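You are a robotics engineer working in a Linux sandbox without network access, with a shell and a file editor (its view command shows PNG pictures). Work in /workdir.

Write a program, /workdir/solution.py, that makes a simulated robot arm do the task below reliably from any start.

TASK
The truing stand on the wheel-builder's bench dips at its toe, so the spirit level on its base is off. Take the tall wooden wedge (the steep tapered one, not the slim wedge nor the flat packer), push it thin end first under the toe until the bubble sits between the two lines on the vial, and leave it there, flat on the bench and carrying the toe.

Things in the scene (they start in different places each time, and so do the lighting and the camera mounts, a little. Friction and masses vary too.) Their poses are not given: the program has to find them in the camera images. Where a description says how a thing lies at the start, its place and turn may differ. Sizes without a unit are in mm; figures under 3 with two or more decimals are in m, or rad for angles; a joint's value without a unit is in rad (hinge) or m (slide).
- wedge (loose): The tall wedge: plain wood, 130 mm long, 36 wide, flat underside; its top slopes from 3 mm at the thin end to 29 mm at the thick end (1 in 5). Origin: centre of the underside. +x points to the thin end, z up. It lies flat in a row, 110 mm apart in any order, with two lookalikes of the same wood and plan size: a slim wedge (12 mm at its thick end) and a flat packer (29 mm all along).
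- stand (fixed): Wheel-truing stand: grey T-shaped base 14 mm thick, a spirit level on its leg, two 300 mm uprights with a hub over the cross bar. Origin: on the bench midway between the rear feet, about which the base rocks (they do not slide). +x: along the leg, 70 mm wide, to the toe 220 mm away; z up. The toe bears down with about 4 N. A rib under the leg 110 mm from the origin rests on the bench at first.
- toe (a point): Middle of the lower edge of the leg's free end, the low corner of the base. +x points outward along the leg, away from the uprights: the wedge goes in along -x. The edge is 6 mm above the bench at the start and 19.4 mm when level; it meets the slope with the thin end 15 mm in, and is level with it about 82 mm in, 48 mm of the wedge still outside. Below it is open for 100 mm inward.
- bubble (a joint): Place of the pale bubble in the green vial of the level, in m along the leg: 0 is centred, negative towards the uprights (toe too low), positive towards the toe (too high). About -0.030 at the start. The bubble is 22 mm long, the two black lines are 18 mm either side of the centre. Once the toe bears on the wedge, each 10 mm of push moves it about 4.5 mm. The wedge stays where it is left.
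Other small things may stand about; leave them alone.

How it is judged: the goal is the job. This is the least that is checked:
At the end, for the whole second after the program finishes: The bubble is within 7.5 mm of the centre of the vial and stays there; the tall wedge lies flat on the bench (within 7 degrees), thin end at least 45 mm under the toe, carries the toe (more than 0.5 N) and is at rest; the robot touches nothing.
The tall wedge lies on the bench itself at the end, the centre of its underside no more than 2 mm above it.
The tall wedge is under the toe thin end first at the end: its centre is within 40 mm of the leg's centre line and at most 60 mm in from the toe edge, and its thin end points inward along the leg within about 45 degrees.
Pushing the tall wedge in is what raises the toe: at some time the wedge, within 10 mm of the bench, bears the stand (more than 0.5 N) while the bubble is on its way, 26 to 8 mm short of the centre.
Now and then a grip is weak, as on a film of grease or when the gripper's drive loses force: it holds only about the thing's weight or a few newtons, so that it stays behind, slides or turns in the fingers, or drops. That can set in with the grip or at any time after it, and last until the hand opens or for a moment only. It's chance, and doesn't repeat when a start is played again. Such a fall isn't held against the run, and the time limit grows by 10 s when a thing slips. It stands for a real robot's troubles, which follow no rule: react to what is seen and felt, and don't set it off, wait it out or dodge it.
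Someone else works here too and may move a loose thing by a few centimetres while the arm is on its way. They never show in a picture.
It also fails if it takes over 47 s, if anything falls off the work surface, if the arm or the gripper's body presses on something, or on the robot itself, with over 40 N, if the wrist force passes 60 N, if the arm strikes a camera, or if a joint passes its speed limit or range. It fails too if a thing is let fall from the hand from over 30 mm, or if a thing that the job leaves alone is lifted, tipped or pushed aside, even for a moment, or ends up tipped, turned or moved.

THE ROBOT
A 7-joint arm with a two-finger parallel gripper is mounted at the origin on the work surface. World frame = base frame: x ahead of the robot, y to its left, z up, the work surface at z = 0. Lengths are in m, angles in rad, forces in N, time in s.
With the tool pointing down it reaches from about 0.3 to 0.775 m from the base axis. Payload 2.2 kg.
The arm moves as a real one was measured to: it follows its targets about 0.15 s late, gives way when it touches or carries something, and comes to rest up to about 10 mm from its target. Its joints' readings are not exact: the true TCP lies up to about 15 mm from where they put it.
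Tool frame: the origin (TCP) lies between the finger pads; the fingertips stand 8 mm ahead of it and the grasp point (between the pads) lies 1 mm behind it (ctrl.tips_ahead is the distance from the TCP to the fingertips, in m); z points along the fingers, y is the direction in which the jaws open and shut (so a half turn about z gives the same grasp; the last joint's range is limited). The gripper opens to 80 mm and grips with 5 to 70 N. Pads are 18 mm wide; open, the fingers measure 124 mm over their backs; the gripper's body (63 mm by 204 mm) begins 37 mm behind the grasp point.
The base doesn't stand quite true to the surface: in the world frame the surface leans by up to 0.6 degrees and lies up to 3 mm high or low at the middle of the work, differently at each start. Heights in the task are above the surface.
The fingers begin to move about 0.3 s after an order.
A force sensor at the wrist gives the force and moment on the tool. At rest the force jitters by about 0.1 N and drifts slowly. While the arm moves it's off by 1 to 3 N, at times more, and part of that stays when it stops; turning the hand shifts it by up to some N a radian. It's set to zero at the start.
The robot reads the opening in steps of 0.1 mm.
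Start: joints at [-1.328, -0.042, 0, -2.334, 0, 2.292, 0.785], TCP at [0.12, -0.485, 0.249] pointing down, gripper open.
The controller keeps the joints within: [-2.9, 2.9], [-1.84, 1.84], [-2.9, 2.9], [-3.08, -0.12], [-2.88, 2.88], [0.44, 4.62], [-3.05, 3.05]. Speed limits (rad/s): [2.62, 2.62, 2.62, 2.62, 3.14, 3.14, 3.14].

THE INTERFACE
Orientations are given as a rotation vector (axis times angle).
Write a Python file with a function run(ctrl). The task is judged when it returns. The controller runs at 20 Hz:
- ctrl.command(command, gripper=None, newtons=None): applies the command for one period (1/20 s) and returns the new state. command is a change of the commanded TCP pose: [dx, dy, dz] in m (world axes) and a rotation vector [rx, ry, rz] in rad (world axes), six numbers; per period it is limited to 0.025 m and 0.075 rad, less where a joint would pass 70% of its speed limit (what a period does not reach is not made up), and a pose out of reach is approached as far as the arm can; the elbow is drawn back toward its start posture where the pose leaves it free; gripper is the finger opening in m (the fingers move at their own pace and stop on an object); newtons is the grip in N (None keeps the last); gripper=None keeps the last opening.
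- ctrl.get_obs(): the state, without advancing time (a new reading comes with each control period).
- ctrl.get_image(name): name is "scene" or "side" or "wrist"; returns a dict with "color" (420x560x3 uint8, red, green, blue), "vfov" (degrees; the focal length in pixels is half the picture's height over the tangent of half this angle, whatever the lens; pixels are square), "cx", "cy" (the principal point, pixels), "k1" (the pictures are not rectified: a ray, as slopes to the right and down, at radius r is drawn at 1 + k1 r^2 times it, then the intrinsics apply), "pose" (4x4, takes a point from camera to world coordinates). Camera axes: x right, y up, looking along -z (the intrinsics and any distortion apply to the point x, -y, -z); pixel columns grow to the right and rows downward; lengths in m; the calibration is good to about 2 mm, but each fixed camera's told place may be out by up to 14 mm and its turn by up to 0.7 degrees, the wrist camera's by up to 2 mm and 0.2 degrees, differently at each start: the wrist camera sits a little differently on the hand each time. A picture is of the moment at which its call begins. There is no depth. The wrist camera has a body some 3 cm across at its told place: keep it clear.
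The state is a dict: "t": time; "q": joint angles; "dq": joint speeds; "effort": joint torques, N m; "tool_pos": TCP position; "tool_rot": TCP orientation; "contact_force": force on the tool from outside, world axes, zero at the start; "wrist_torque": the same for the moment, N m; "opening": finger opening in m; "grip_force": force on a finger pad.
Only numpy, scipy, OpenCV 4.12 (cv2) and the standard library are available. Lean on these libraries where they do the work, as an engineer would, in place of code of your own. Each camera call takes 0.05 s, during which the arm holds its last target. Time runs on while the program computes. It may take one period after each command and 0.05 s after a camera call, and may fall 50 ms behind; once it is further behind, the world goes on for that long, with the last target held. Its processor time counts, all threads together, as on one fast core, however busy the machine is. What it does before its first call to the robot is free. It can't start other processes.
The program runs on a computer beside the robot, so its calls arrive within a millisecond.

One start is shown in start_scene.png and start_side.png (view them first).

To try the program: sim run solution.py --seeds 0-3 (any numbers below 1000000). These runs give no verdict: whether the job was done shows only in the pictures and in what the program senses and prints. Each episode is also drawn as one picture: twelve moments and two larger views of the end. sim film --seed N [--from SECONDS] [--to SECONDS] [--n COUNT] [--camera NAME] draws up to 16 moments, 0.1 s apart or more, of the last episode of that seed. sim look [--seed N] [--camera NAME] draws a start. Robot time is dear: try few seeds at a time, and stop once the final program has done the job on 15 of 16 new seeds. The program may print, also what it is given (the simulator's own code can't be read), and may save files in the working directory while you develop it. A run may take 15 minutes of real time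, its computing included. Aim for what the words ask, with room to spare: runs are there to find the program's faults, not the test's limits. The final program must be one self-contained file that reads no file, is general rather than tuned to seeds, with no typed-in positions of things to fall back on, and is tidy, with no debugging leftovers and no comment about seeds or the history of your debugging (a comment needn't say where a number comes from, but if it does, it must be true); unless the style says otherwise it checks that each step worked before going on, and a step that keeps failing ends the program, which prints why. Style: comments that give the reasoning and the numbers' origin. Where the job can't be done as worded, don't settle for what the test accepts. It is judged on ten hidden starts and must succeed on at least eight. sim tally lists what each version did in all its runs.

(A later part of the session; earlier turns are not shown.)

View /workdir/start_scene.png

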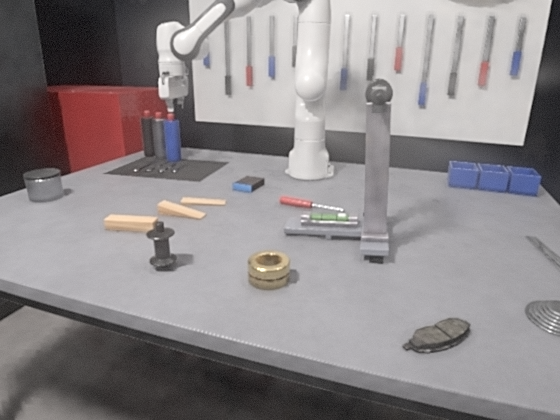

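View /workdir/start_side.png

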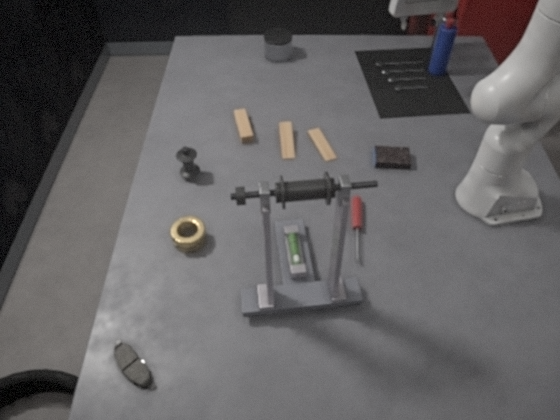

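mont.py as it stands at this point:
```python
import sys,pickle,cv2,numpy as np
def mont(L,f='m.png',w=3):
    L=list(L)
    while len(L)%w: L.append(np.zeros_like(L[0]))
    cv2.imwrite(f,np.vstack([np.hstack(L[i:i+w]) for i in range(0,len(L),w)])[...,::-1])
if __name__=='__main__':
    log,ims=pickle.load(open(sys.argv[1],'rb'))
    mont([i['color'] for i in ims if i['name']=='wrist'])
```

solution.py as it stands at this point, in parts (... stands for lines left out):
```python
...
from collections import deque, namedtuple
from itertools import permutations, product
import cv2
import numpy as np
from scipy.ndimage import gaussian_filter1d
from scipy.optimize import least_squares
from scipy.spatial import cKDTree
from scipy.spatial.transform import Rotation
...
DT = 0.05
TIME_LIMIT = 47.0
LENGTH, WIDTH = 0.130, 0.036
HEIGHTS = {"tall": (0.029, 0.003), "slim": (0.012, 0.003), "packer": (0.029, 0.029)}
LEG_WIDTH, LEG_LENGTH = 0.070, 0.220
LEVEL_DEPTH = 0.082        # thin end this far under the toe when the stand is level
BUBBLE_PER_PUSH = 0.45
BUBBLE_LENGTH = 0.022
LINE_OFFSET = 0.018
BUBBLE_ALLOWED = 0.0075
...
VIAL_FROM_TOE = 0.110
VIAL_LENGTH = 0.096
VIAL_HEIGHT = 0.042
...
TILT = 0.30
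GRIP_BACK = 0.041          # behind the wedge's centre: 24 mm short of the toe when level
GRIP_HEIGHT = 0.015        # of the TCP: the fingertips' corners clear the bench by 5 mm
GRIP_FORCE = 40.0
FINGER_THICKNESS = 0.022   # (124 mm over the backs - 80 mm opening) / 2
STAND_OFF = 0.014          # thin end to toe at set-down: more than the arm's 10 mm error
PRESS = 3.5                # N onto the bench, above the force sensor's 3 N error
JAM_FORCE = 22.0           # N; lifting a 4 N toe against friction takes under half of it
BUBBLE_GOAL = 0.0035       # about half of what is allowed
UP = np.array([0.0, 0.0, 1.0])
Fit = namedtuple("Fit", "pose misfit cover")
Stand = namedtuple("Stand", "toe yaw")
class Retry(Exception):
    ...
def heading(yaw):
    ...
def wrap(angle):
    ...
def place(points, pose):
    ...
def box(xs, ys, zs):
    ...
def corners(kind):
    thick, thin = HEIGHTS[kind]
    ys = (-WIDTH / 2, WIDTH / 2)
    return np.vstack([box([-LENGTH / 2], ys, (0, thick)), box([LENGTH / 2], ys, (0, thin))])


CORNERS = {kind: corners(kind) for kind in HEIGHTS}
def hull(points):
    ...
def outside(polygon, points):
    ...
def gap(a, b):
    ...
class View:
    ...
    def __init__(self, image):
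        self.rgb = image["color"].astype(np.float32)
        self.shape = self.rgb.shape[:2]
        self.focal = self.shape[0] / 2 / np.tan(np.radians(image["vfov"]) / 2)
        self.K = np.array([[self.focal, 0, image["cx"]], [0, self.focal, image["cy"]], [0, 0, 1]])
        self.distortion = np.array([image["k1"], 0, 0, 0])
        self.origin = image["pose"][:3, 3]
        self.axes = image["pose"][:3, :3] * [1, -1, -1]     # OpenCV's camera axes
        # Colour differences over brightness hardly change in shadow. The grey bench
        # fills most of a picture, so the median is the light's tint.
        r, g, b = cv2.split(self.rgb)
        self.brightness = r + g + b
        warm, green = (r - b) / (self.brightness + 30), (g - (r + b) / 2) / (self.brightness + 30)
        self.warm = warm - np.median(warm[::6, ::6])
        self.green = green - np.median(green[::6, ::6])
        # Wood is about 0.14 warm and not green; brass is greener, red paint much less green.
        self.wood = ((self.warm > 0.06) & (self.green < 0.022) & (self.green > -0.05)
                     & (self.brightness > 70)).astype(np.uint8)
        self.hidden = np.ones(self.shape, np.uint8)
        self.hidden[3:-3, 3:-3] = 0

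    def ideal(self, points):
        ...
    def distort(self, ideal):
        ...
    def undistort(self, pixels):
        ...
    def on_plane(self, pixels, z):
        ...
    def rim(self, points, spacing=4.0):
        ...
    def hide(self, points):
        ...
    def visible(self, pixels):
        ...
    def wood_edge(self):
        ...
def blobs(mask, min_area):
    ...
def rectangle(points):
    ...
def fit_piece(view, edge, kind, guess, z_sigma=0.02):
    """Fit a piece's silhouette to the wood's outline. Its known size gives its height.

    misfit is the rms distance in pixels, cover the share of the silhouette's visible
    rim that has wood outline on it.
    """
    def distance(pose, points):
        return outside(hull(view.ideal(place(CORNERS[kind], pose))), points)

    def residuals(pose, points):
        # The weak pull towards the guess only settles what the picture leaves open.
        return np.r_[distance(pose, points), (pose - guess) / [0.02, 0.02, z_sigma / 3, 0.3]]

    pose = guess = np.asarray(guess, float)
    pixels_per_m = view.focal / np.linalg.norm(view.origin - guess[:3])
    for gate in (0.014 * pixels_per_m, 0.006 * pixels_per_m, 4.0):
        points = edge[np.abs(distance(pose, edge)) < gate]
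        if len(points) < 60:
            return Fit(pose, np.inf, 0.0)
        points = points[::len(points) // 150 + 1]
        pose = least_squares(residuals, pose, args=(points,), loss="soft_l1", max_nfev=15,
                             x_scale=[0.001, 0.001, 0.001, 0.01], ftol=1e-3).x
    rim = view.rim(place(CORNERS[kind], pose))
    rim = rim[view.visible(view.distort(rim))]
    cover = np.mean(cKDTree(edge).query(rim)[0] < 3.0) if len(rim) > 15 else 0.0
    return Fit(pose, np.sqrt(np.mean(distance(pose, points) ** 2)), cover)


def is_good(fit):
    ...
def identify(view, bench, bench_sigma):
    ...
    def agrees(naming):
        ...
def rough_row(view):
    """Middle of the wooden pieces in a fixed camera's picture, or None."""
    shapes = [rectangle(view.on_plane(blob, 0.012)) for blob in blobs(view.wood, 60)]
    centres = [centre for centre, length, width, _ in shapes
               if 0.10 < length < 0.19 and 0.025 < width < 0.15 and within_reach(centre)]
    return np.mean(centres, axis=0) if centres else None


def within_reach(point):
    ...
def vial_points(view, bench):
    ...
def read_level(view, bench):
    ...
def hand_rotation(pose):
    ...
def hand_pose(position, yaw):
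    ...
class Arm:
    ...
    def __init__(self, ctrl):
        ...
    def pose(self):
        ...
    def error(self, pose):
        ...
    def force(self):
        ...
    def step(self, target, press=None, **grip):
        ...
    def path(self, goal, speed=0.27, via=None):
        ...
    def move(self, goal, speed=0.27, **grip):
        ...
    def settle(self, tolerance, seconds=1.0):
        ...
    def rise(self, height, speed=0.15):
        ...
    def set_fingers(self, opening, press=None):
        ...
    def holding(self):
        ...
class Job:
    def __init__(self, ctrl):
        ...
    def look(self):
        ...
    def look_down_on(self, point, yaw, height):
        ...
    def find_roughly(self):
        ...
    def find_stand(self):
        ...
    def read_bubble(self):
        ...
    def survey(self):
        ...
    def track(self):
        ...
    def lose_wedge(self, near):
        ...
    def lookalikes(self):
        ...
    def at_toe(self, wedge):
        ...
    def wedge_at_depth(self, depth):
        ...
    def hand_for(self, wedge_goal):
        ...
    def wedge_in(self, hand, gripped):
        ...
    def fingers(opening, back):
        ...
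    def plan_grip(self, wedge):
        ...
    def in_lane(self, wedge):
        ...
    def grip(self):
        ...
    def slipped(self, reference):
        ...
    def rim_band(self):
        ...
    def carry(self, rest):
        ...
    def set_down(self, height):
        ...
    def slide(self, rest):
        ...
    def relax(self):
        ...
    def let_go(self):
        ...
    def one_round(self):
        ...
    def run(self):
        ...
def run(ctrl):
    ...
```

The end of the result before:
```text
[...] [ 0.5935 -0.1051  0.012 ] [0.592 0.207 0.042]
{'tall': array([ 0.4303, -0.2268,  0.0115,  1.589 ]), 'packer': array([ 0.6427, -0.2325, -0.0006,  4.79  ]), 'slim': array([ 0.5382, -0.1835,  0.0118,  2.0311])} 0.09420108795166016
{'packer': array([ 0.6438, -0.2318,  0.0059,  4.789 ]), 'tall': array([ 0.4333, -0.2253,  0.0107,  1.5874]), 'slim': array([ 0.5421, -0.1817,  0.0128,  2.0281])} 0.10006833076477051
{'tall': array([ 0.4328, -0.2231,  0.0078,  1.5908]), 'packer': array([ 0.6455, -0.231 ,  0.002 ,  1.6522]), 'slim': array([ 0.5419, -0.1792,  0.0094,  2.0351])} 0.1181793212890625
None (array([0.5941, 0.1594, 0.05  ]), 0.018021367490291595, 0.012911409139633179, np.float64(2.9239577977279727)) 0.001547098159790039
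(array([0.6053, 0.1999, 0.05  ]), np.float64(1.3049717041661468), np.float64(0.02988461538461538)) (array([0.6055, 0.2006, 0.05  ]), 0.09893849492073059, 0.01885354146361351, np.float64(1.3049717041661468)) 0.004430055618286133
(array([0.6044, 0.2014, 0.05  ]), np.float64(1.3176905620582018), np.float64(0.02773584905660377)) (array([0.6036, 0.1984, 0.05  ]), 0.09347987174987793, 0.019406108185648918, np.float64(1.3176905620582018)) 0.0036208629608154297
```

```bash
cd /workdir; cat > t4.py <<'E'
import pickle,time
from solution import *
np.set_printoptions(precision=4,suppress=True,linewidth=170)
log,ims=pickle.load(open('d/e1_0.pkl','rb'))
for im in ims[:2]:
    v=View(im)
    for b in blobs(v.wood,60):
        m=np.zeros(v.shape,np.uint8); cv2.fillPoly(m,[b.astype(np.int32)],1); m=m>0
        r=rectangle(v.on_plane(b,.012))
        if within_reach(r[0]): print(r[0],np.array(r[1:]),m.sum(),np.median(v.warm[m]),np.median(v.green[m]),np.median(v.brightness[m]))
im=ims[4]; v=View(im); P=identify(v,0,.012)
o=cv2.resize(im['color'],None,fx=3,fy=3,interpolation=cv2.INTER_CUBIC)
for k,p in P.items():
    for u in v.distort(v.rim(place(CORNERS[k],p))): cv2.circle(o,tuple((u*3+1).round().astype(int)),1,(0,0,255),-1)
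for u in v.distort(v.wood_edge()): o[int(u[1]*3+1.5),int(u[0]*3+1.5)]=(0,255,0)
cv2.imwrite('z.png',o[:950,150:1500,::-1])
E
python3 t4.py
```

View /workdir/z.png

```text
[0.7147 0.1161 0.012 ] [0.1487 0.0851 0.3999] 1215 0.09053664 0.01649944 343.0
[ 0.5825 -0.207   0.012 ] [0.2193 0.135  1.8666] 960 0.08460822 -0.0035937568 506.0
[ 0.4056 -0.2419  0.012 ] [0.1748 0.0668 1.2344] 321 0.081239566 -0.00280111 579.0
[0.7794 0.1389 0.012 ] [0.1074 0.0397 1.8685] 458 0.10848044 0.015983213 253.0
[ 0.5339 -0.1492  0.012 ] [0.139  0.0414 1.9961] 463 0.095634095 -0.0065829735 427.0
[ 0.4269 -0.2047  0.012 ] [0.1598 0.0413 1.5601] 496 0.09445585 -0.005653988 444.0
[ 0.6336 -0.2056  0.012 ] [0.1558 0.042  1.6431] 493 0.10232558 -0.0072355773 396.0
```

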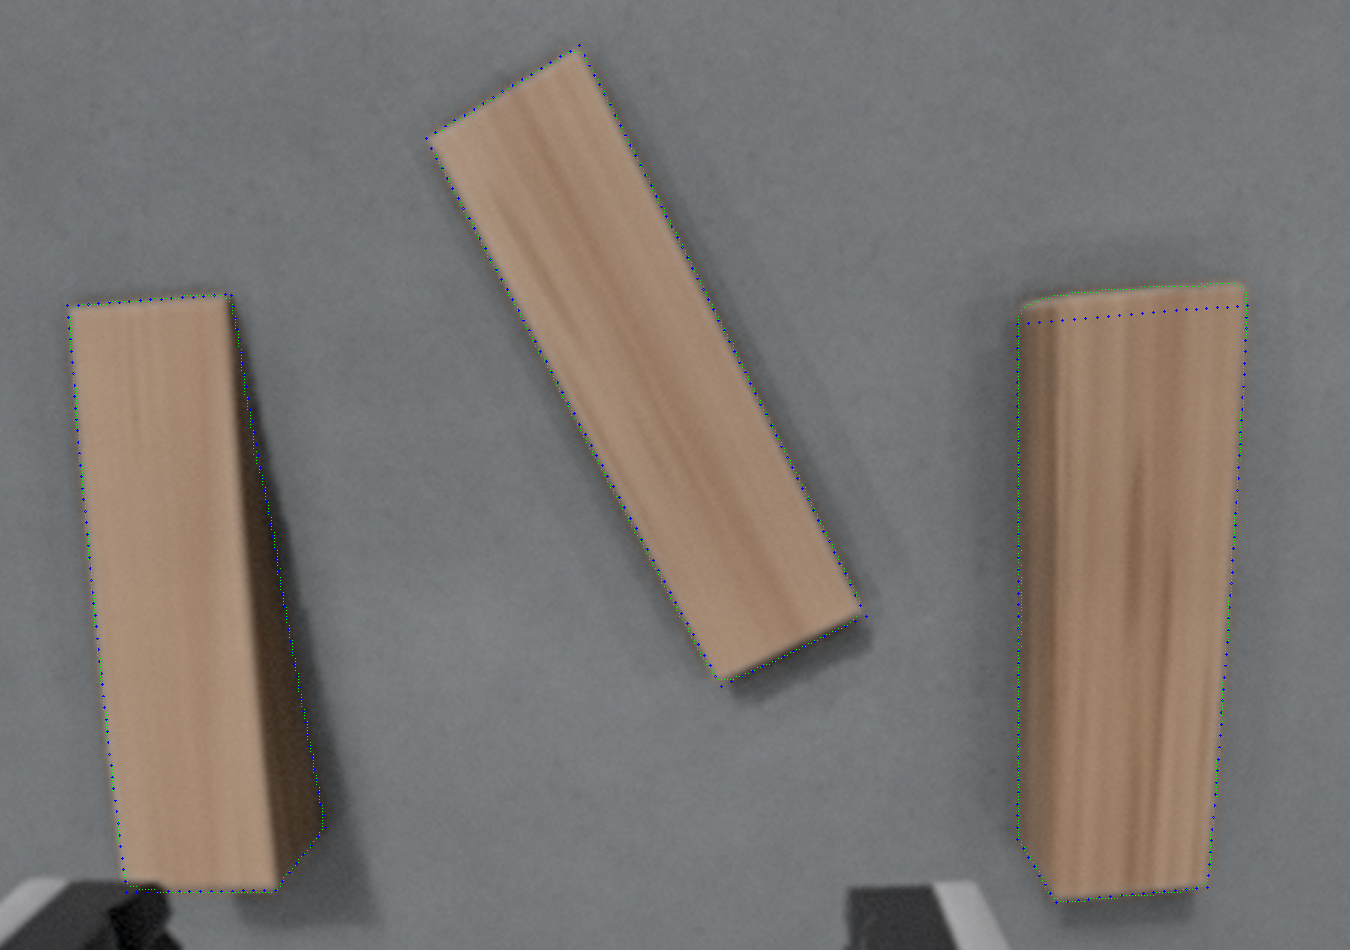

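```bash
cd /workdir; python3 - <<'E'
s=open('solution.py').read()
s=s.replace('''    thick, thin = HEIGHTS[kind]
    ys =''','''    thick, thin = HEIGHTS[kind]
    if kind == "packer":       # its edges are rounded, much like a 1.5 mm chamfer
        half = np.array([LENGTH, WIDTH, thick]) / 2
        signs = box(*[(-1, 1)] * 3)
        return np.vstack([signs * (half - 0.0015 * (1 - axis)) for axis in np.eye(3)]) + half[2] * UP
    ys =''')
s=s.replace('''    def residuals(pose, points):
        # The weak pull towards the guess only settles what the picture leaves open.
        return np.r_[distance(pose, points), (pose - guess) / [0.02, 0.02, z_sigma / 3, 0.3]]

    pose = guess = np.asarray(guess, float)
''','''    def residuals(x, points):
        # x is the pose and the pixel or so by which blur and threshold swell the outline.
        # The weak pull towards the guess only settles what the picture leaves open.
        return np.r_[distance(x[:4], points) - x[4], (x - guess) / [0.02, 0.02, z_sigma / 3, 0.3, 0.4]]

    x = guess = np.r_[guess, 0.0]
''')
s=s.replace('''np.abs(distance(pose, edge)) < gate]
        if len(points) < 60:
            return Fit(pose, np.inf, 0.0)''','''np.abs(distance(x[:4], edge)) < gate]
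        if len(points) < 60:
            return Fit(x[:4], np.inf, 0.0)''')
s=s.replace('''        pose = least_squares(residuals, pose, args=(points,), loss="soft_l1", max_nfev=15,
                             x_scale=[0.001, 0.001, 0.001, 0.01], ftol=1e-3).x
''','''        x = least_squares(residuals, x, args=(points,), loss="soft_l1", max_nfev=15,
                          x_scale=[0.001, 0.001, 0.001, 0.01, 1], ftol=1e-3).x
    pose = x[:4]
''')
s=s.replace('''    shapes = [rectangle(view.on_plane(blob, 0.012)) for blob in blobs(view.wood, 60)]
''','''    # A whole blob's colour tells brass from wood more surely than a pixel's.
    shapes = [rectangle(view.on_plane(blob, 0.012)) for blob in blobs(view.wood, 60)
              if np.median(view.green[tuple(blob.astype(int).T[::-1])]) < 0.004]
''')
s=s.replace("if 0.10 < length < 0.19 and 0.025 < width < 0.15 and","if 0.10 < length < 0.25 and 0.025 < width < 0.15 and")
s=s.replace("return np.mean(centres, axis=0) if centres","return np.median(centres, axis=0) if centres")
s=s.replace("# Wood is about 0.14 warm and","# Wood is 0.08 to 0.15 warm and").replace("self.warm > 0.06","self.warm > 0.055")
open('solution.py','w').write(s)
E
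python3 t3.py; cat > go.sh <<'E'
cat solution.py dbg_tail.py > dbg.py; sim run dbg.py --seeds $1
E
sh go.sh 0
```

```text
[ 0.4928 -0.2252  0.012 ] [0.5569 0.1942 0.042 ]
[ 0.5332 -0.2048  0.012 ] [0.592 0.207 0.042]
{'tall': array([ 0.4294, -0.2266,  0.0068,  1.5903]), 'packer': array([ 0.6386, -0.2314,  0.0094,  1.648 ]), 'slim': array([ 0.5385, -0.1832,  0.0097,  2.032 ])} 0.12491869926452637
{'packer': array([ 0.6419, -0.2299,  0.0128,  1.6474]), 'tall': array([ 0.4329, -0.2255,  0.0097,  1.5873]), 'slim': array([ 0.5419, -0.1818,  0.0116,  2.029 ])} 0.13727045059204102
{'tall': array([ 0.4329, -0.2231,  0.008 ,  1.5899]), 'packer': array([ 0.6409, -0.2261,  0.0121,  1.6519]), 'slim': array([ 0.5417, -0.1791,  0.0078,  2.0328])} 0.1526026725769043
None (array([0.5941, 0.1594, 0.05  ]), 0.018021367490291595, 0.012911409139633179, np.float64(2.9239577977279727)) 0.0019414424896240234
(array([0.6053, 0.1999, 0.05  ]), np.float64(1.3049717041661468), np.float64(0.02988461538461538)) (array([0.6055, 0.2006, 0.05  ]), 0.09893849492073059, 0.01885354146361351, np.float64(1.3049717041661468)) 0.004626274108886719
(array([0.6044, 0.2014, 0.05  ]), np.float64(1.3176905620582018), np.float64(0.02773584905660377)) (array([0.6036, 0.1984, 0.05  ]), 0.09347987174987793, 0.019406108185648918, np.float64(1.3176905620582018)) 0.003950834274291992
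seed 0: ran (22.05 s, 0.1 s of it while the program computed)
  peaks (forces smoothed over 0.04 s; joint_speed as a share of its limit): {'wrist_N': 6.2, 'joint_speed': 0.34}
  printed:
      3.6 find_stand Stand(toe=array([0.5775, 0.0974, 0.042 ]), yaw=np.float64(1.3112511717004445))
      5.7 survey {'tall': array([ 0.429 , -0.2255,  0.0051,  1.592 ]), 'packer': array([ 0.6387, -0.2294,  0.0087,  1.6494]), 'slim': array([ 0.5388, -0.1818,  0.0073,  2.0334])}
          track [ 0.4306 -0.2234  0.0062  1.5986] 1.24 1.0
          track [ 0.4314 -0.2236  0.0085  1.5986] 0.59 1.0
          track [ 0.4316 -0.224   0.0094  1.5963] 0.44 1.0
          track [ 0.4317 -0.2233  0.0081  1.5984] 0.76 0.99
          track [ 0.4341 -0.2223  0.0076  1.6401] 0.58 1.0
      11.4 grip ('open', 0.062, 'hand', array([ 0.4358, -0.267 ,  0.0213,  1.5952,  0.2986]))
      16.0 set_down 
      16.0 carry [-0.0132  0.0003 -0.0008]
          track [0.5573 0.0232 0.009  1.3126] 0.48 1.0
      18.5 slide [ 0.0827 -0.0003 -0.0006]
      19.8 let_go 
      20.7 read_bubble 
    Done: the bubble is -0.3 mm from the centre.
      saved d/r000_81219.pkl
seed 0 drawn, picture: /workdir/pics/film_3_0.png
1 run
```

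View /workdir/pics/film_3_0.png

```bash
cd /workdir; python3 mont.py d/r000*; cat > lg.py <<'E'
import sys,pickle,numpy as np
from scipy.spatial.transform import Rotation as R
np.set_printoptions(precision=1,suppress=True,linewidth=190,floatmode='fixed')
log,ims=pickle.load(open(sys.argv[1],'rb'))
for tag,t,tr,o in log[::int(sys.argv[4]) if len(sys.argv)>4 else 2]:
    if float(sys.argv[2])<=o['t']<=float(sys.argv[3]):
        e=R.from_rotvec(o['tool_rot']).as_euler('ZYX')
        print('%.2f %-9s'%(o['t'],tag),t[:3]*1e3,'err',(o['tool_pos']-t[:3])*1e3,np.array([e[0]-t[3],-e[1]-t[4]])*1e3,'trim',tr[:3]*1e3,'F',o['contact_force'],'%.1f %.1f'%(o['opening']*1e3,o['grip_force']))
E
python3 lg.py d/r000* 7 20
```

View /workdir/m.png

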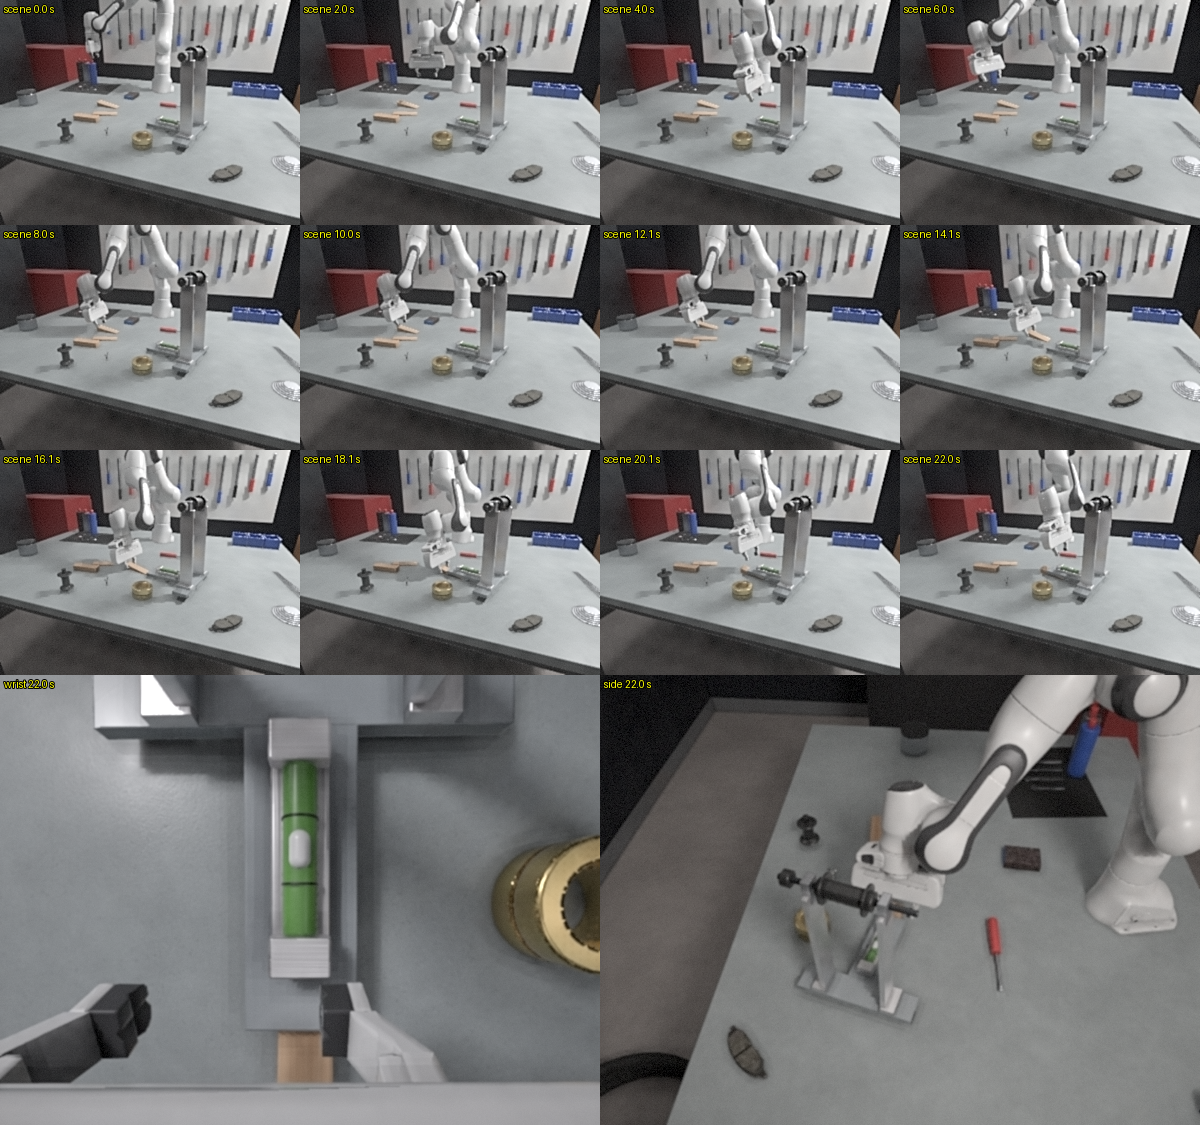

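```text
7.00 grip      [ 429.9 -266.5   95.1] err [ 2.1 -1.5  1.1] [23.8 -1.2] trim [-3.3 -1.1  4.1] F [-0.6 -1.3  0.0] 62.0 0.0
7.15 grip      [ 429.9 -266.5   94.3] err [-0.4 -1.2  1.2] [20.4  0.2] trim [-3.8 -0.6  3.8] F [-0.6 -1.1  0.1] 62.0 0.0
7.25 grip      [ 430.2 -266.2   88.2] err [-1.2 -1.0  6.7] [19.3  0.4] trim [-3.6 -0.3  3.7] F [-0.6 -1.3 -0.4] 62.0 0.0
7.35 grip      [ 430.7 -265.6   78.0] err [-2.4 -0.5 15.7] [17.9 -0.8] trim [-3.1 -0.2  3.2] F [ 0.2 -1.6  0.5] 62.0 0.0
7.45 grip      [ 431.2 -265.0   66.9] err [-4.6  0.9 23.0] [16.0 -3.1] trim [-2.5 -0.2  2.6] F [-0.9 -0.6  0.6] 62.0 0.0
7.55 grip      [ 431.6 -264.6   58.4] err [-6.1  2.3 22.9] [13.4 -4.3] trim [-2.1 -0.1  2.1] F [ 0.3 -1.1  0.1] 62.0 0.0
7.65 grip      [ 431.8 -264.4   55.2] err [-7.2  3.6 14.2] [10.4 -4.8] trim [-0.3 -1.0 -2.0] F [-1.6 -1.7 -0.7] 62.0 0.0
7.75 grip      [ 431.8 -264.4   55.2] err [-7.1  4.1  3.5] [ 7.9 -5.4] trim [ 1.9 -2.2 -4.8] F [-1.7 -0.9 -0.5] 62.0 0.0
7.85 grip      [ 431.8 -264.4   55.2] err [-4.7  2.7 -2.4] [ 6.8 -5.7] trim [ 3.9 -3.4 -5.4] F [-0.2 -1.2 -0.6] 62.0 0.0
7.95 grip      [ 431.8 -264.4   55.2] err [-1.5  0.5 -3.8] [ 6.4 -5.8] trim [ 5.1 -4.0 -4.5] F [-0.7 -1.2 -0.3] 62.0 0.0
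8.05 grip      [ 431.8 -264.4   55.2] err [ 1.1 -1.6 -2.8] [ 6.3 -7.4] trim [ 5.3 -4.0 -3.4] F [-0.5 -1.2 -0.8] 62.0 0.0
8.15 grip      [ 431.8 -264.4   55.2] err [ 2.5 -2.7 -1.8] [ 6.4 -8.0] trim [ 4.8 -3.4 -2.6] F [-0.7 -1.7 -0.1] 62.0 0.0
8.25 grip      [ 431.8 -264.4   55.2] err [ 2.8 -2.6 -1.6] [ 5.6 -7.1] trim [ 4.0 -2.6 -2.1] F [-0.6 -1.6 -0.2] 62.0 0.0
8.35 grip      [ 431.8 -264.4   55.2] err [ 3.1 -2.3 -1.5] [ 4.0 -6.1] trim [ 3.2 -1.8 -1.6] F [-0.9 -1.8  0.2] 62.0 0.0
8.45 grip      [ 431.8 -264.4   55.2] err [ 3.3 -2.0 -1.5] [ 2.0 -5.2] trim [ 2.2 -1.2 -1.1] F [-0.8 -1.4  0.0] 62.0 0.0
8.55 grip      [ 431.8 -264.4   55.2] err [ 3.4 -1.9 -1.4] [ 0.2 -4.5] trim [ 1.3 -0.6 -0.7] F [-0.6 -1.5 -0.4] 62.0 0.0
8.65 grip      [ 431.8 -264.4   55.2] err [ 3.5 -1.8 -1.4] [-1.5 -3.8] trim [ 0.2 -0.0 -0.3] F [-0.5 -1.8 -0.4] 62.0 0.0
8.80 grip      [ 431.9 -264.4   55.4] err [ 3.1 -1.5 -1.8] [-3.1 -2.6] trim [-0.8  0.5  0.2] F [-0.4 -1.4 -0.3] 62.0 0.0
8.90 grip      [ 432.1 -264.5   56.1] err [ 2.5 -1.2 -2.7] [-3.7 -1.8] trim [-1.7  0.9  0.6] F [-0.7 -1.6 -0.4] 62.0 0.0
9.00 grip      [ 432.4 -264.5   56.9] err [ 2.2 -0.9 -3.5] [-4.0 -1.2] trim [-2.5  1.3  1.3] F [-0.6 -1.6 -0.1] 62.0 0.0
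9.10 grip      [ 432.6 -264.6   57.4] err [ 1.9 -0.6 -4.0] [-3.5 -0.6] trim [-3.2  1.5  2.2] F [-0.8 -1.5 -0.2] 62.0 0.0
9.20 grip      [ 432.6 -264.6   57.5] err [ 1.5 -0.3 -4.1] [-2.7 -0.0] trim [-3.8  1.7  3.3] F [-0.5 -1.7 -0.4] 62.0 0.0
9.30 grip      [ 432.6 -264.6   57.5] err [ 1.1 -0.2 -3.7] [-1.8  0.5] trim [-4.2  1.8  4.5] F [-0.6 -1.6 -0.5] 62.0 0.0
9.40 grip      [ 432.6 -264.6   57.5] err [ 0.9 -0.2 -2.6] [-0.9  0.8] trim [-4.5  1.8  5.6] F [-0.8 -1.5  0.0] 62.0 0.0
9.50 grip      [ 432.6 -264.6   57.5] err [ 0.8 -0.4 -1.1] [-0.2  1.0] trim [-4.8  1.9  6.2] F [-0.8 -1.5 -0.2] 62.0 0.0
9.65 grip      [ 432.6 -264.6   56.3] err [ 0.8 -0.5  1.6] [0.4 1.4] trim [-5.1  2.1  6.4] F [-0.4 -1.9  0.0] 62.0 0.0
9.75 grip      [ 432.6 -264.6   53.1] err [ 0.6 -0.4  4.8] [0.7 1.8] trim [-5.3  2.2  6.2] F [-0.5 -1.9 -0.1] 62.0 0.0
9.85 grip      [ 432.6 -264.7   48.3] err [-0.5  0.4  8.9] [0.4 3.5] trim [-5.4  2.3  5.5] F [-0.4 -1.6  0.3] 62.0 0.0
9.95 grip      [ 432.6 -264.7   42.5] err [-2.6  1.8 13.3] [-0.5  6.5] trim [-5.1  2.1  4.1] F [-0.8 -1.2 -0.2] 62.0 0.0
10.05 grip      [ 432.6 -264.8   36.4] err [-4.9  3.5 16.7] [-2.1 11.1] trim [-4.1  1.4  1.6] F [-0.8 -0.7 -0.1] 62.0 0.0
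10.15 grip      [ 432.6 -264.9   31.0] err [-6.8  4.7 16.4] [-4.8 15.1] trim [-2.5  0.3 -1.7] F [-0.5 -0.4 -0.5] 62.0 0.0
10.25 grip      [ 432.7 -264.9   26.9] err [-7.7  5.0 11.9] [-8.0 12.5] trim [-0.4 -1.1 -4.8] F [-2.1 -1.0 -0.1] 62.0 0.0
10.35 grip      [ 432.7 -264.9   24.7] err [-6.8  4.3  5.1] [-10.2   7.4] trim [ 1.9 -2.6 -6.8] F [-0.8 -2.3 -1.1] 62.0 0.0
10.45 grip      [ 432.7 -264.9   24.4] err [-4.1  2.9 -1.5] [-11.1   2.9] trim [ 3.8 -3.8 -7.4] F [-0.9 -0.7 -1.1] 62.0 0.0
10.55 grip      [ 432.7 -264.9   24.4] err [-1.1  1.2 -4.9] [-11.0   0.0] trim [ 4.8 -4.5 -6.5] F [-0.2 -1.6 -0.4] 62.0 0.0
10.65 grip      [ 432.7 -264.9   24.4] err [ 1.4 -0.4 -4.9] [-10.0  -1.5] trim [ 4.9 -4.7 -5.0] F [-0.0 -1.9 -0.0] 62.0 0.0
10.80 grip      [ 432.7 -264.9   24.4] err [ 3.2 -2.0 -3.5] [-8.7 -3.0] trim [ 4.2 -4.4 -3.7] F [-0.8 -1.9 -0.1] 62.0 0.0
10.90 grip      [ 432.7 -264.9   24.4] err [ 3.3 -2.2 -3.4] [-8.1 -2.6] trim [ 3.3 -3.8 -2.7] F [-0.5 -1.4 -0.0] 62.0 0.0
11.00 grip      [ 432.7 -264.9   24.4] err [ 3.4 -2.1 -3.3] [-6.9 -2.4] trim [ 2.3 -3.1 -1.7] F [-0.4 -1.4 -0.3] 62.0 0.0
11.10 grip      [ 432.7 -264.9   24.4] err [ 3.5 -2.1 -3.2] [-5.5 -2.1] trim [ 1.2 -2.5 -0.7] F [-0.6 -1.6 -0.3] 55.8 0.0
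11.20 grip      [ 432.7 -264.9   24.4] err [ 3.5 -2.0 -3.2] [-4.3 -2.0] trim [ 0.2 -1.9  0.3] F [-0.7 -1.3 -0.3] 46.2 0.0
11.30 grip      [ 432.7 -264.9   24.4] err [ 3.4 -2.2 -3.1] [-2.8 -2.0] trim [-0.8 -1.3  1.2] F [-0.6 -1.6 -0.6] 36.5 16.2
11.40 grip      [ 432.7 -264.9   24.4] err [ 3.3 -2.1 -3.1] [-1.6 -1.6] trim [-1.8 -0.6  2.2] F [-0.7 -1.7  0.0] 36.0 39.3
11.60 carry     [ 432.7 -264.9   25.2] err [ 2.3 -1.4 -3.9] [-0.0 -0.4] trim [-2.8  0.0  3.1] F [-0.8 -1.4 -0.9] 36.0 39.3
11.70 carry     [ 432.7 -264.9   31.1] err [ 1.7 -1.0 -9.6] [ 0.4 -0.2] trim [-3.4  0.4  4.0] F [-0.8 -1.6 -1.3] 36.0 39.3
11.80 carry     [ 432.7 -264.9   40.2] err [  2.0  -1.3 -16.3] [ 2.1 -2.8] trim [-3.3  0.5  4.1] F [-0.8 -1.3 -1.6] 36.0 39.3
11.90 carry     [ 432.7 -264.9   48.2] err [  3.6  -2.5 -17.7] [ 5.3 -9.4] trim [-2.7  0.4  3.3] F [ 0.0 -2.1 -1.6] 36.0 39.3
12.00 carry     [ 432.7 -264.9   51.4] err [  4.9  -3.1 -11.4] [  9.5 -12.1] trim [-3.9  1.2  6.2] F [ 0.0 -2.4 -1.7] 36.0 39.3
12.10 carry     [ 432.7 -264.9   51.4] err [ 4.6 -2.7 -2.5] [ 12.8 -10.3] trim [-5.4  2.1  8.3] F [-0.2 -1.6 -1.0] 36.0 39.3
12.20 carry     [ 432.7 -264.9   51.4] err [ 2.6 -1.3  2.8] [14.1 -6.4] trim [-6.6  2.9  8.6] F [-0.3 -2.0  0.2] 36.0 39.3
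12.30 carry     [ 432.7 -264.9   51.4] err [0.2 0.2 4.1] [13.6 -2.2] trim [-7.2  3.1  7.6] F [-0.9 -1.1 -0.9] 36.0 39.3
12.45 carry     [ 432.5 -263.0   51.4] err [-2.0 -0.2  2.8] [13.8  1.5] trim [-7.0  2.9  6.5] F [-1.1 -1.4 -0.8] 36.0 39.3
12.55 carry     [ 432.2 -257.4   51.4] err [-2.4 -5.3  2.4] [16.9  2.7] trim [-6.3  2.4  5.7] F [-0.5 -1.4 -0.6] 36.0 39.3
12.65 carry     [ 432.0 -248.1   51.4] err [ -2.6 -12.0   1.6] [21.2  6.2] trim [-5.3  2.1  4.8] F [-0.6 -1.9 -0.5] 36.0 39.3
12.75 carry     [ 432.1 -235.7   51.4] err [ -2.8 -17.4  -0.1] [28.3 14.3] trim [-4.3  1.7  3.9] F [-1.7 -2.6 -0.2] 36.0 39.3
12.85 carry     [ 432.9 -220.6   51.3] err [ -3.5 -21.4  -2.0] [39.1 24.5] trim [-3.5  1.4  3.1] F [-1.5 -1.9 -1.0] 36.0 39.3
12.95 carry     [ 435.0 -203.2   51.2] err [ -4.2 -25.0  -3.4] [50.5 27.5] trim [-2.8  1.1  2.5] F [-0.8 -2.9 -0.2] 36.0 39.3
13.05 carry     [ 438.6 -184.3   51.1] err [ -4.9 -27.0  -4.2] [59.4 28.2] trim [-2.3  0.9  2.1] F [-0.6 -2.7 -0.8] 36.0 39.3
13.15 carry     [ 444.0 -164.3   51.0] err [ -6.5 -27.6  -4.5] [66.6 27.8] trim [-1.9  0.7  1.7] F [ 0.2 -2.4 -1.3] 36.0 39.3
13.25 carry     [ 451.3 -144.0   50.7] err [ -8.9 -27.5  -4.3] [71.9 26.3] trim [-1.5  0.6  1.3] F [-0.5 -1.1 -1.0] 36.0 39.3
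13.35 carry     [ 460.6 -123.9   50.5] err [-11.7 -26.8  -3.9] [75.5 24.0] trim [-1.2  0.5  1.1] F [ 0.5 -1.6 -0.6] 36.0 39.3
13.45 carry     [ 471.4 -104.6   50.2] err [-14.5 -25.6  -3.3] [77.2 21.4] trim [-1.0  0.4  0.9] F [-0.9  0.1  0.6] 36.0 39.3
13.55 carry     [483.5 -86.6  49.9] err [-17.2 -23.8  -1.7] [77.5 18.1] trim [-0.8  0.3  0.7] F [-1.1 -0.2 -1.1] 36.0 39.3
13.65 carry     [496.1 -70.2  49.5] err [-20.7 -21.3   0.5] [76.2 13.0] trim [-0.6  0.3  0.6] F [-1.6 -1.2 -1.7] 36.0 39.3
13.75 carry     [508.6 -55.9  49.2] err [-23.8 -18.5   3.3] [73.5  7.4] trim [-0.5  0.2  0.5] F [-1.4 -0.5 -0.5] 36.0 39.3
13.85 carry     [520.3 -43.9  48.9] err [-24.3 -15.4   6.2] [68.5  4.2] trim [-0.4  0.2  0.4] F [-1.8 -1.2 -0.3] 36.0 39.3
13.95 carry     [530.2 -34.3  48.6] err [-22.6 -11.3   7.5] [60.6  5.3] trim [-0.3  0.1  0.3] F [-2.2 -1.4 -0.0] 36.0 39.3
14.05 carry     [537.9 -27.4  48.4] err [-19.5  -6.9   7.2] [50.5  8.8] trim [-0.3  0.1  0.2] F [-1.0 -0.1 -0.7] 36.0 39.3
14.15 carry     [542.8 -23.2  48.3] err [-15.2  -3.2   5.9] [38.6 11.9] trim [ 3.2  0.0 -1.8] F [-0.8  0.6 -1.0] 36.0 39.3
14.25 carry     [544.4 -21.8  48.3] err [-9.0 -0.1  4.2] [21.1 12.9] trim [ 6.1 -0.3 -3.4] F [-0.3 -1.3 -1.2] 36.0 39.3
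14.35 carry     [544.4 -21.8  48.3] err [-2.6  1.9  2.0] [ 3.4 12.1] trim [ 8.0 -0.7 -4.5] F [-0.2 -0.9 -0.9] 36.0 39.3
14.45 carry     [544.4 -21.8  48.3] err [ 1.1  1.7 -0.5] [-9.0 10.0] trim [ 8.4 -1.3 -4.9] F [-0.6 -1.0 -1.4] 36.0 39.3
14.55 carry     [544.4 -21.8  48.3] err [ 2.6  0.4 -2.3] [-15.3   6.9] trim [ 7.9 -1.7 -4.6] F [-0.5 -1.3 -1.2] 36.0 39.3
14.65 carry     [544.4 -21.8  48.3] err [ 2.9 -0.6 -2.9] [-16.5   4.0] trim [ 7.1 -1.8 -3.9] F [-1.1 -1.6 -1.1] 36.0 39.3
14.75 carry     [544.4 -21.8  48.3] err [ 3.1 -0.9 -2.8] [-14.3   2.1] trim [ 6.2 -1.6 -3.0] F [-0.9 -1.4 -0.9] 36.0 39.3
14.90 set_down  [544.4 -21.8  47.7] err [ 3.2 -0.8 -2.2] [-9.4  0.2] trim [ 5.3 -1.3 -2.2] F [-1.0 -1.4 -1.0] 36.0 39.3
15.00 set_down  [544.4 -21.8  43.8] err [ 3.2 -0.8  1.7] [-7.5 -0.5] trim [ 4.3 -1.1 -1.4] F [-0.9 -1.4 -1.1] 36.0 39.3
15.10 set_down  [544.4 -21.8  37.7] err [ 2.9 -0.8  7.6] [-6.6 -1.1] trim [ 3.4 -0.8 -0.9] F [-0.6 -0.9 -0.3] 36.0 39.3
15.20 set_down  [544.4 -21.8  32.4] err [ 1.4 -0.9 10.6] [-7.4 -2.8] trim [ 2.6 -0.6 -1.7] F [-0.6 -1.5 -0.5] 36.0 39.3
15.30 set_down  [544.4 -21.8  30.3] err [-0.6 -1.1  7.3] [-9.7 -5.6] trim [ 2.3 -0.3 -3.4] F [-1.3 -1.3 -1.1] 36.0 39.3
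15.40 set_down  [544.4 -21.8  28.7] err [-2.2 -1.2  2.4] [-11.8  -8.5] trim [ 2.6  0.0 -4.7] F [-0.8 -1.7 -0.6] 36.0 39.3
15.50 set_down  [544.4 -21.8  27.1] err [-3.0 -0.9 -0.7] [-12.2 -10.6] trim [ 3.4  0.4 -4.7] F [-0.9 -1.9 -0.0] 36.0 39.3
15.60 set_down  [544.4 -21.8  25.5] err [-2.5 -0.1 -0.6] [-11.3 -10.9] trim [ 4.3  0.6 -3.9] F [-0.8 -2.2  0.8] 36.0 39.3
15.70 set_down  [544.4 -21.8  23.9] err [-1.4  0.7  1.6] [ -9.2 -10.1] trim [ 4.9  0.6 -3.4] F [-0.8 -1.5  0.6] 36.0 39.3
15.80 set_down  [544.4 -21.8  22.3] err [-0.7  1.2  3.3] [-6.5 -9.3] trim [ 5.3  0.3 -3.6] F [-0.8 -1.2  0.5] 36.0 39.3
15.90 set_down  [544.4 -21.8  20.7] err [-0.4  1.2  3.8] [-3.7 -8.3] trim [ 5.5 -0.0 -4.1] F [-0.9 -1.5  1.1] 36.0 39.3
16.00 set_down  [544.4 -21.8  19.1] err [-0.2  0.8  3.9] [-0.8 -6.0] trim [ 5.6 -0.4 -4.8] F [-5.3 -0.7 13.5] 36.0 39.5
16.15 slide     [544.5 -21.4  19.1] err [0.5 0.2 4.0] [ 3.0 -1.6] trim [ 5.6 -0.6 -3.1] F [-1.9 -1.0  4.7] 36.0 39.4
16.25 slide     [544.8 -20.3  19.1] err [ 0.3 -1.0  4.0] [ 3.6 -0.2] trim [ 5.4 -0.7 -2.6] F [-1.7 -1.4  3.6] 36.0 39.4
16.35 slide     [545.3 -18.3  19.1] err [-0.1 -2.9  4.0] [4.4 0.3] trim [ 5.2 -0.7 -2.4] F [-1.6 -2.0  3.1] 36.0 39.3
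16.45 slide     [546.0 -15.7  19.1] err [-0.4 -4.9  4.0] [6.1 0.8] trim [ 5.1 -0.3 -2.2] F [-1.6 -2.5  2.6] 36.0 39.3
16.55 slide     [546.9 -12.4  19.1] err [-0.6 -6.3  4.0] [9.3 2.7] trim [ 5.0  0.4 -2.2] F [-1.3 -2.1  2.3] 36.0 39.3
16.65 slide     [548.0  -8.4  19.1] err [-1.0 -6.9  4.0] [14.2  5.8] trim [ 4.9  1.3 -2.2] F [-0.9 -2.3  2.4] 36.0 39.3
16.75 slide     [549.2  -3.9  19.1] err [-1.4 -7.4  4.1] [17.4  9.1] trim [ 4.9  2.2 -2.3] F [-1.2 -2.1  2.5] 36.0 39.3
16.85 slide     [550.5   1.1  19.1] err [-1.8 -7.6  4.1] [16.3 10.3] trim [ 5.0  3.0 -2.3] F [-0.6 -2.7  2.8] 36.0 39.3
16.95 slide     [551.9   6.4  19.1] err [-2.1 -6.9  4.2] [13.2  9.9] trim [ 5.2  3.7 -2.2] F [-0.8 -3.0  1.9] 36.0 39.3
17.05 slide     [553.4  12.1  19.1] err [-2.2 -6.6  4.2] [10.0  7.7] trim [ 5.4  4.1 -2.4] F [-2.2 -6.6  3.4] 36.0 39.4
17.15 slide     [555.0  18.0  19.1] err [-2.8 -8.9  4.3] [5.7 4.6] trim [ 5.6  4.5 -2.2] F [-2.9 -6.1  3.0] 36.0 39.4
17.25 slide     [556.5  23.9  19.1] err [ -3.1 -10.1   4.3] [1.7 2.7] trim [ 6.0  5.5 -2.2] F [-2.7 -6.9  2.3] 36.0 39.4
17.35 slide     [558.1  29.9  19.1] err [-2.8 -9.2  4.4] [-0.7  1.6] trim [ 6.4  6.8 -2.3] F [-2.4 -6.5  1.2] 36.0 39.4
17.45 slide     [559.7  35.8  19.1] err [-2.2 -7.0  4.5] [-1.5  1.0] trim [ 6.8  7.6 -2.6] F [-2.4 -6.1  1.3] 36.0 39.4
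17.55 slide     [561.2  41.5  19.1] err [-1.5 -5.1  4.6] [-1.6  0.2] trim [ 6.9  7.8 -2.7] F [-2.1 -4.9  1.3] 36.0 39.4
17.65 slide     [562.6  46.8  19.1] err [-1.1 -4.1  4.6] [-1.5 -0.6] trim [ 6.9  7.5 -3.0] F [-2.0 -5.0  2.2] 36.0 39.4
17.75 slide     [563.9  51.8  19.1] err [-0.8 -3.9  4.7] [-1.5 -1.2] trim [ 6.8  7.1 -2.9] F [-2.4 -5.8  3.0] 36.0 39.4
17.85 slide     [565.1  56.3  19.1] err [-0.6 -4.1  4.7] [-1.5 -1.5] trim [ 6.6  6.9 -2.7] F [-1.8 -5.3  2.8] 36.0 39.4
17.95 slide     [566.2  60.3  19.1] err [-0.5 -4.0  4.8] [-1.4 -1.5] trim [ 6.4  6.8 -2.6] F [-2.2 -4.8  3.6] 36.0 39.4
18.05 slide     [567.1  63.6  19.1] err [-0.3 -3.3  4.8] [-1.3 -1.2] trim [ 6.2  6.8 -2.4] F [-2.1 -5.8  3.3] 36.0 39.4
18.15 slide     [567.8  66.2  19.1] err [-0.2 -2.4  4.9] [-1.0 -1.0] trim [ 6.1  6.8 -2.3] F [-2.3 -5.7  2.6] 36.0 39.4
18.25 slide     [568.3  68.2  19.1] err [ 0.0 -1.3  4.9] [-0.8 -1.0] trim [ 5.9  6.7 -2.3] F [-2.6 -6.1  2.6] 36.0 39.4
18.35 slide     [568.6  69.3  19.1] err [ 0.2 -0.4  4.9] [-0.7 -1.1] trim [ 5.8  6.5 -2.2] F [-1.7 -5.6  3.3] 36.0 39.4
18.45 slide     [568.7  69.7  19.1] err [0.4 0.4 4.9] [-0.6 -1.3] trim [ 5.6  6.3 -2.0] F [-2.2 -5.6  3.1] 36.0 39.4
18.55 let_go    [569.1  70.3  24.0] err [ 0.0  0.0 -0.0] [ 0.0 -0.2] trim [0.0 0.0 0.0] F [-1.9 -5.5  3.1] 36.0 39.4
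18.65 let_go    [569.1  70.3  24.0] err [ 0.0 -0.1 -0.0] [-0.1 -0.4] trim [-0.0  0.0  0.0] F [-1.9 -3.2  3.2] 36.0 39.4
18.75 let_go    [569.1  70.3  24.0] err [ 0.0 -0.1 -0.0] [-0.1 -0.4] trim [-0.0  0.0  0.0] F [-1.9 -3.3  3.3] 36.0 39.4
18.85 let_go    [569.1  70.3  24.0] err [-0.1 -0.1 -0.1] [-0.2 -0.5] trim [-0.0  0.1  0.0] F [-0.8 -1.3  0.1] 38.2 0.0
18.95 let_go    [569.1  70.3  24.0] err [-0.2 -0.1 -0.2] [-0.5 -0.6] trim [0.0 0.1 0.0] F [-0.6 -1.3 -0.3] 46.9 0.0
19.05 let_go    [569.1  70.3  24.0] err [-0.2 -0.1 -0.2] [-0.7 -0.6] trim [0.1 0.1 0.1] F [-0.6 -1.7 -0.0] 56.8 0.0
19.15 let_go    [569.1  70.3  24.0] err [-0.2 -0.1 -0.2] [-0.8 -0.7] trim [0.2 0.1 0.1] F [-0.5 -1.6 -0.1] 61.4 0.0
19.25 let_go    [569.1  70.3  24.0] err [-0.2 -0.1 -0.2] [-0.6 -0.9] trim [0.2 0.2 0.2] F [-0.8 -1.4 -0.1] 61.9 0.0
19.35 let_go    [569.1  70.3  25.8] err [-0.2 -0.1 -2.0] [-0.4 -1.2] trim [0.3 0.2 0.2] F [-0.7 -1.4 -0.2] 62.0 0.0
19.45 let_go    [569.1  70.3  39.0] err [ -0.2  -0.0 -15.1] [-0.2 -1.5] trim [0.3 0.2 0.2] F [-0.8 -1.4 -0.1] 62.0 0.0
19.55 let_go    [569.1  70.3  59.2] err [  1.3  -0.1 -32.6] [ 0.1 -1.2] trim [0.2 0.1 0.2] F [-1.3 -1.7 -2.6] 62.0 0.0
19.65 let_go    [569.1  70.3  77.0] err [  7.4   0.1 -37.7] [1.9 2.7] trim [0.2 0.1 0.2] F [-0.7 -0.4 -1.4] 62.0 0.0
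19.75 let_go    [569.1  70.3  84.0] err [ 12.4   1.3 -24.2] [5.1 6.9] trim [0.2 0.1 0.1] F [-1.3 -1.7  0.4] 62.0 0.0
19.85 read_bubble [568.8  79.9  89.2] err [ 12.8  -7.9 -10.7] [2.3 5.2] trim [-3.7 -0.3  4.5] F [-0.8 -2.3  0.3] 62.0 0.0
19.95 read_bubble [567.9 104.1 102.4] err [  8.7 -29.4 -13.8] [-9.6 -1.6] trim [-3.0 -0.3  3.7] F [-1.1 -4.3  0.4] 62.0 0.0
```

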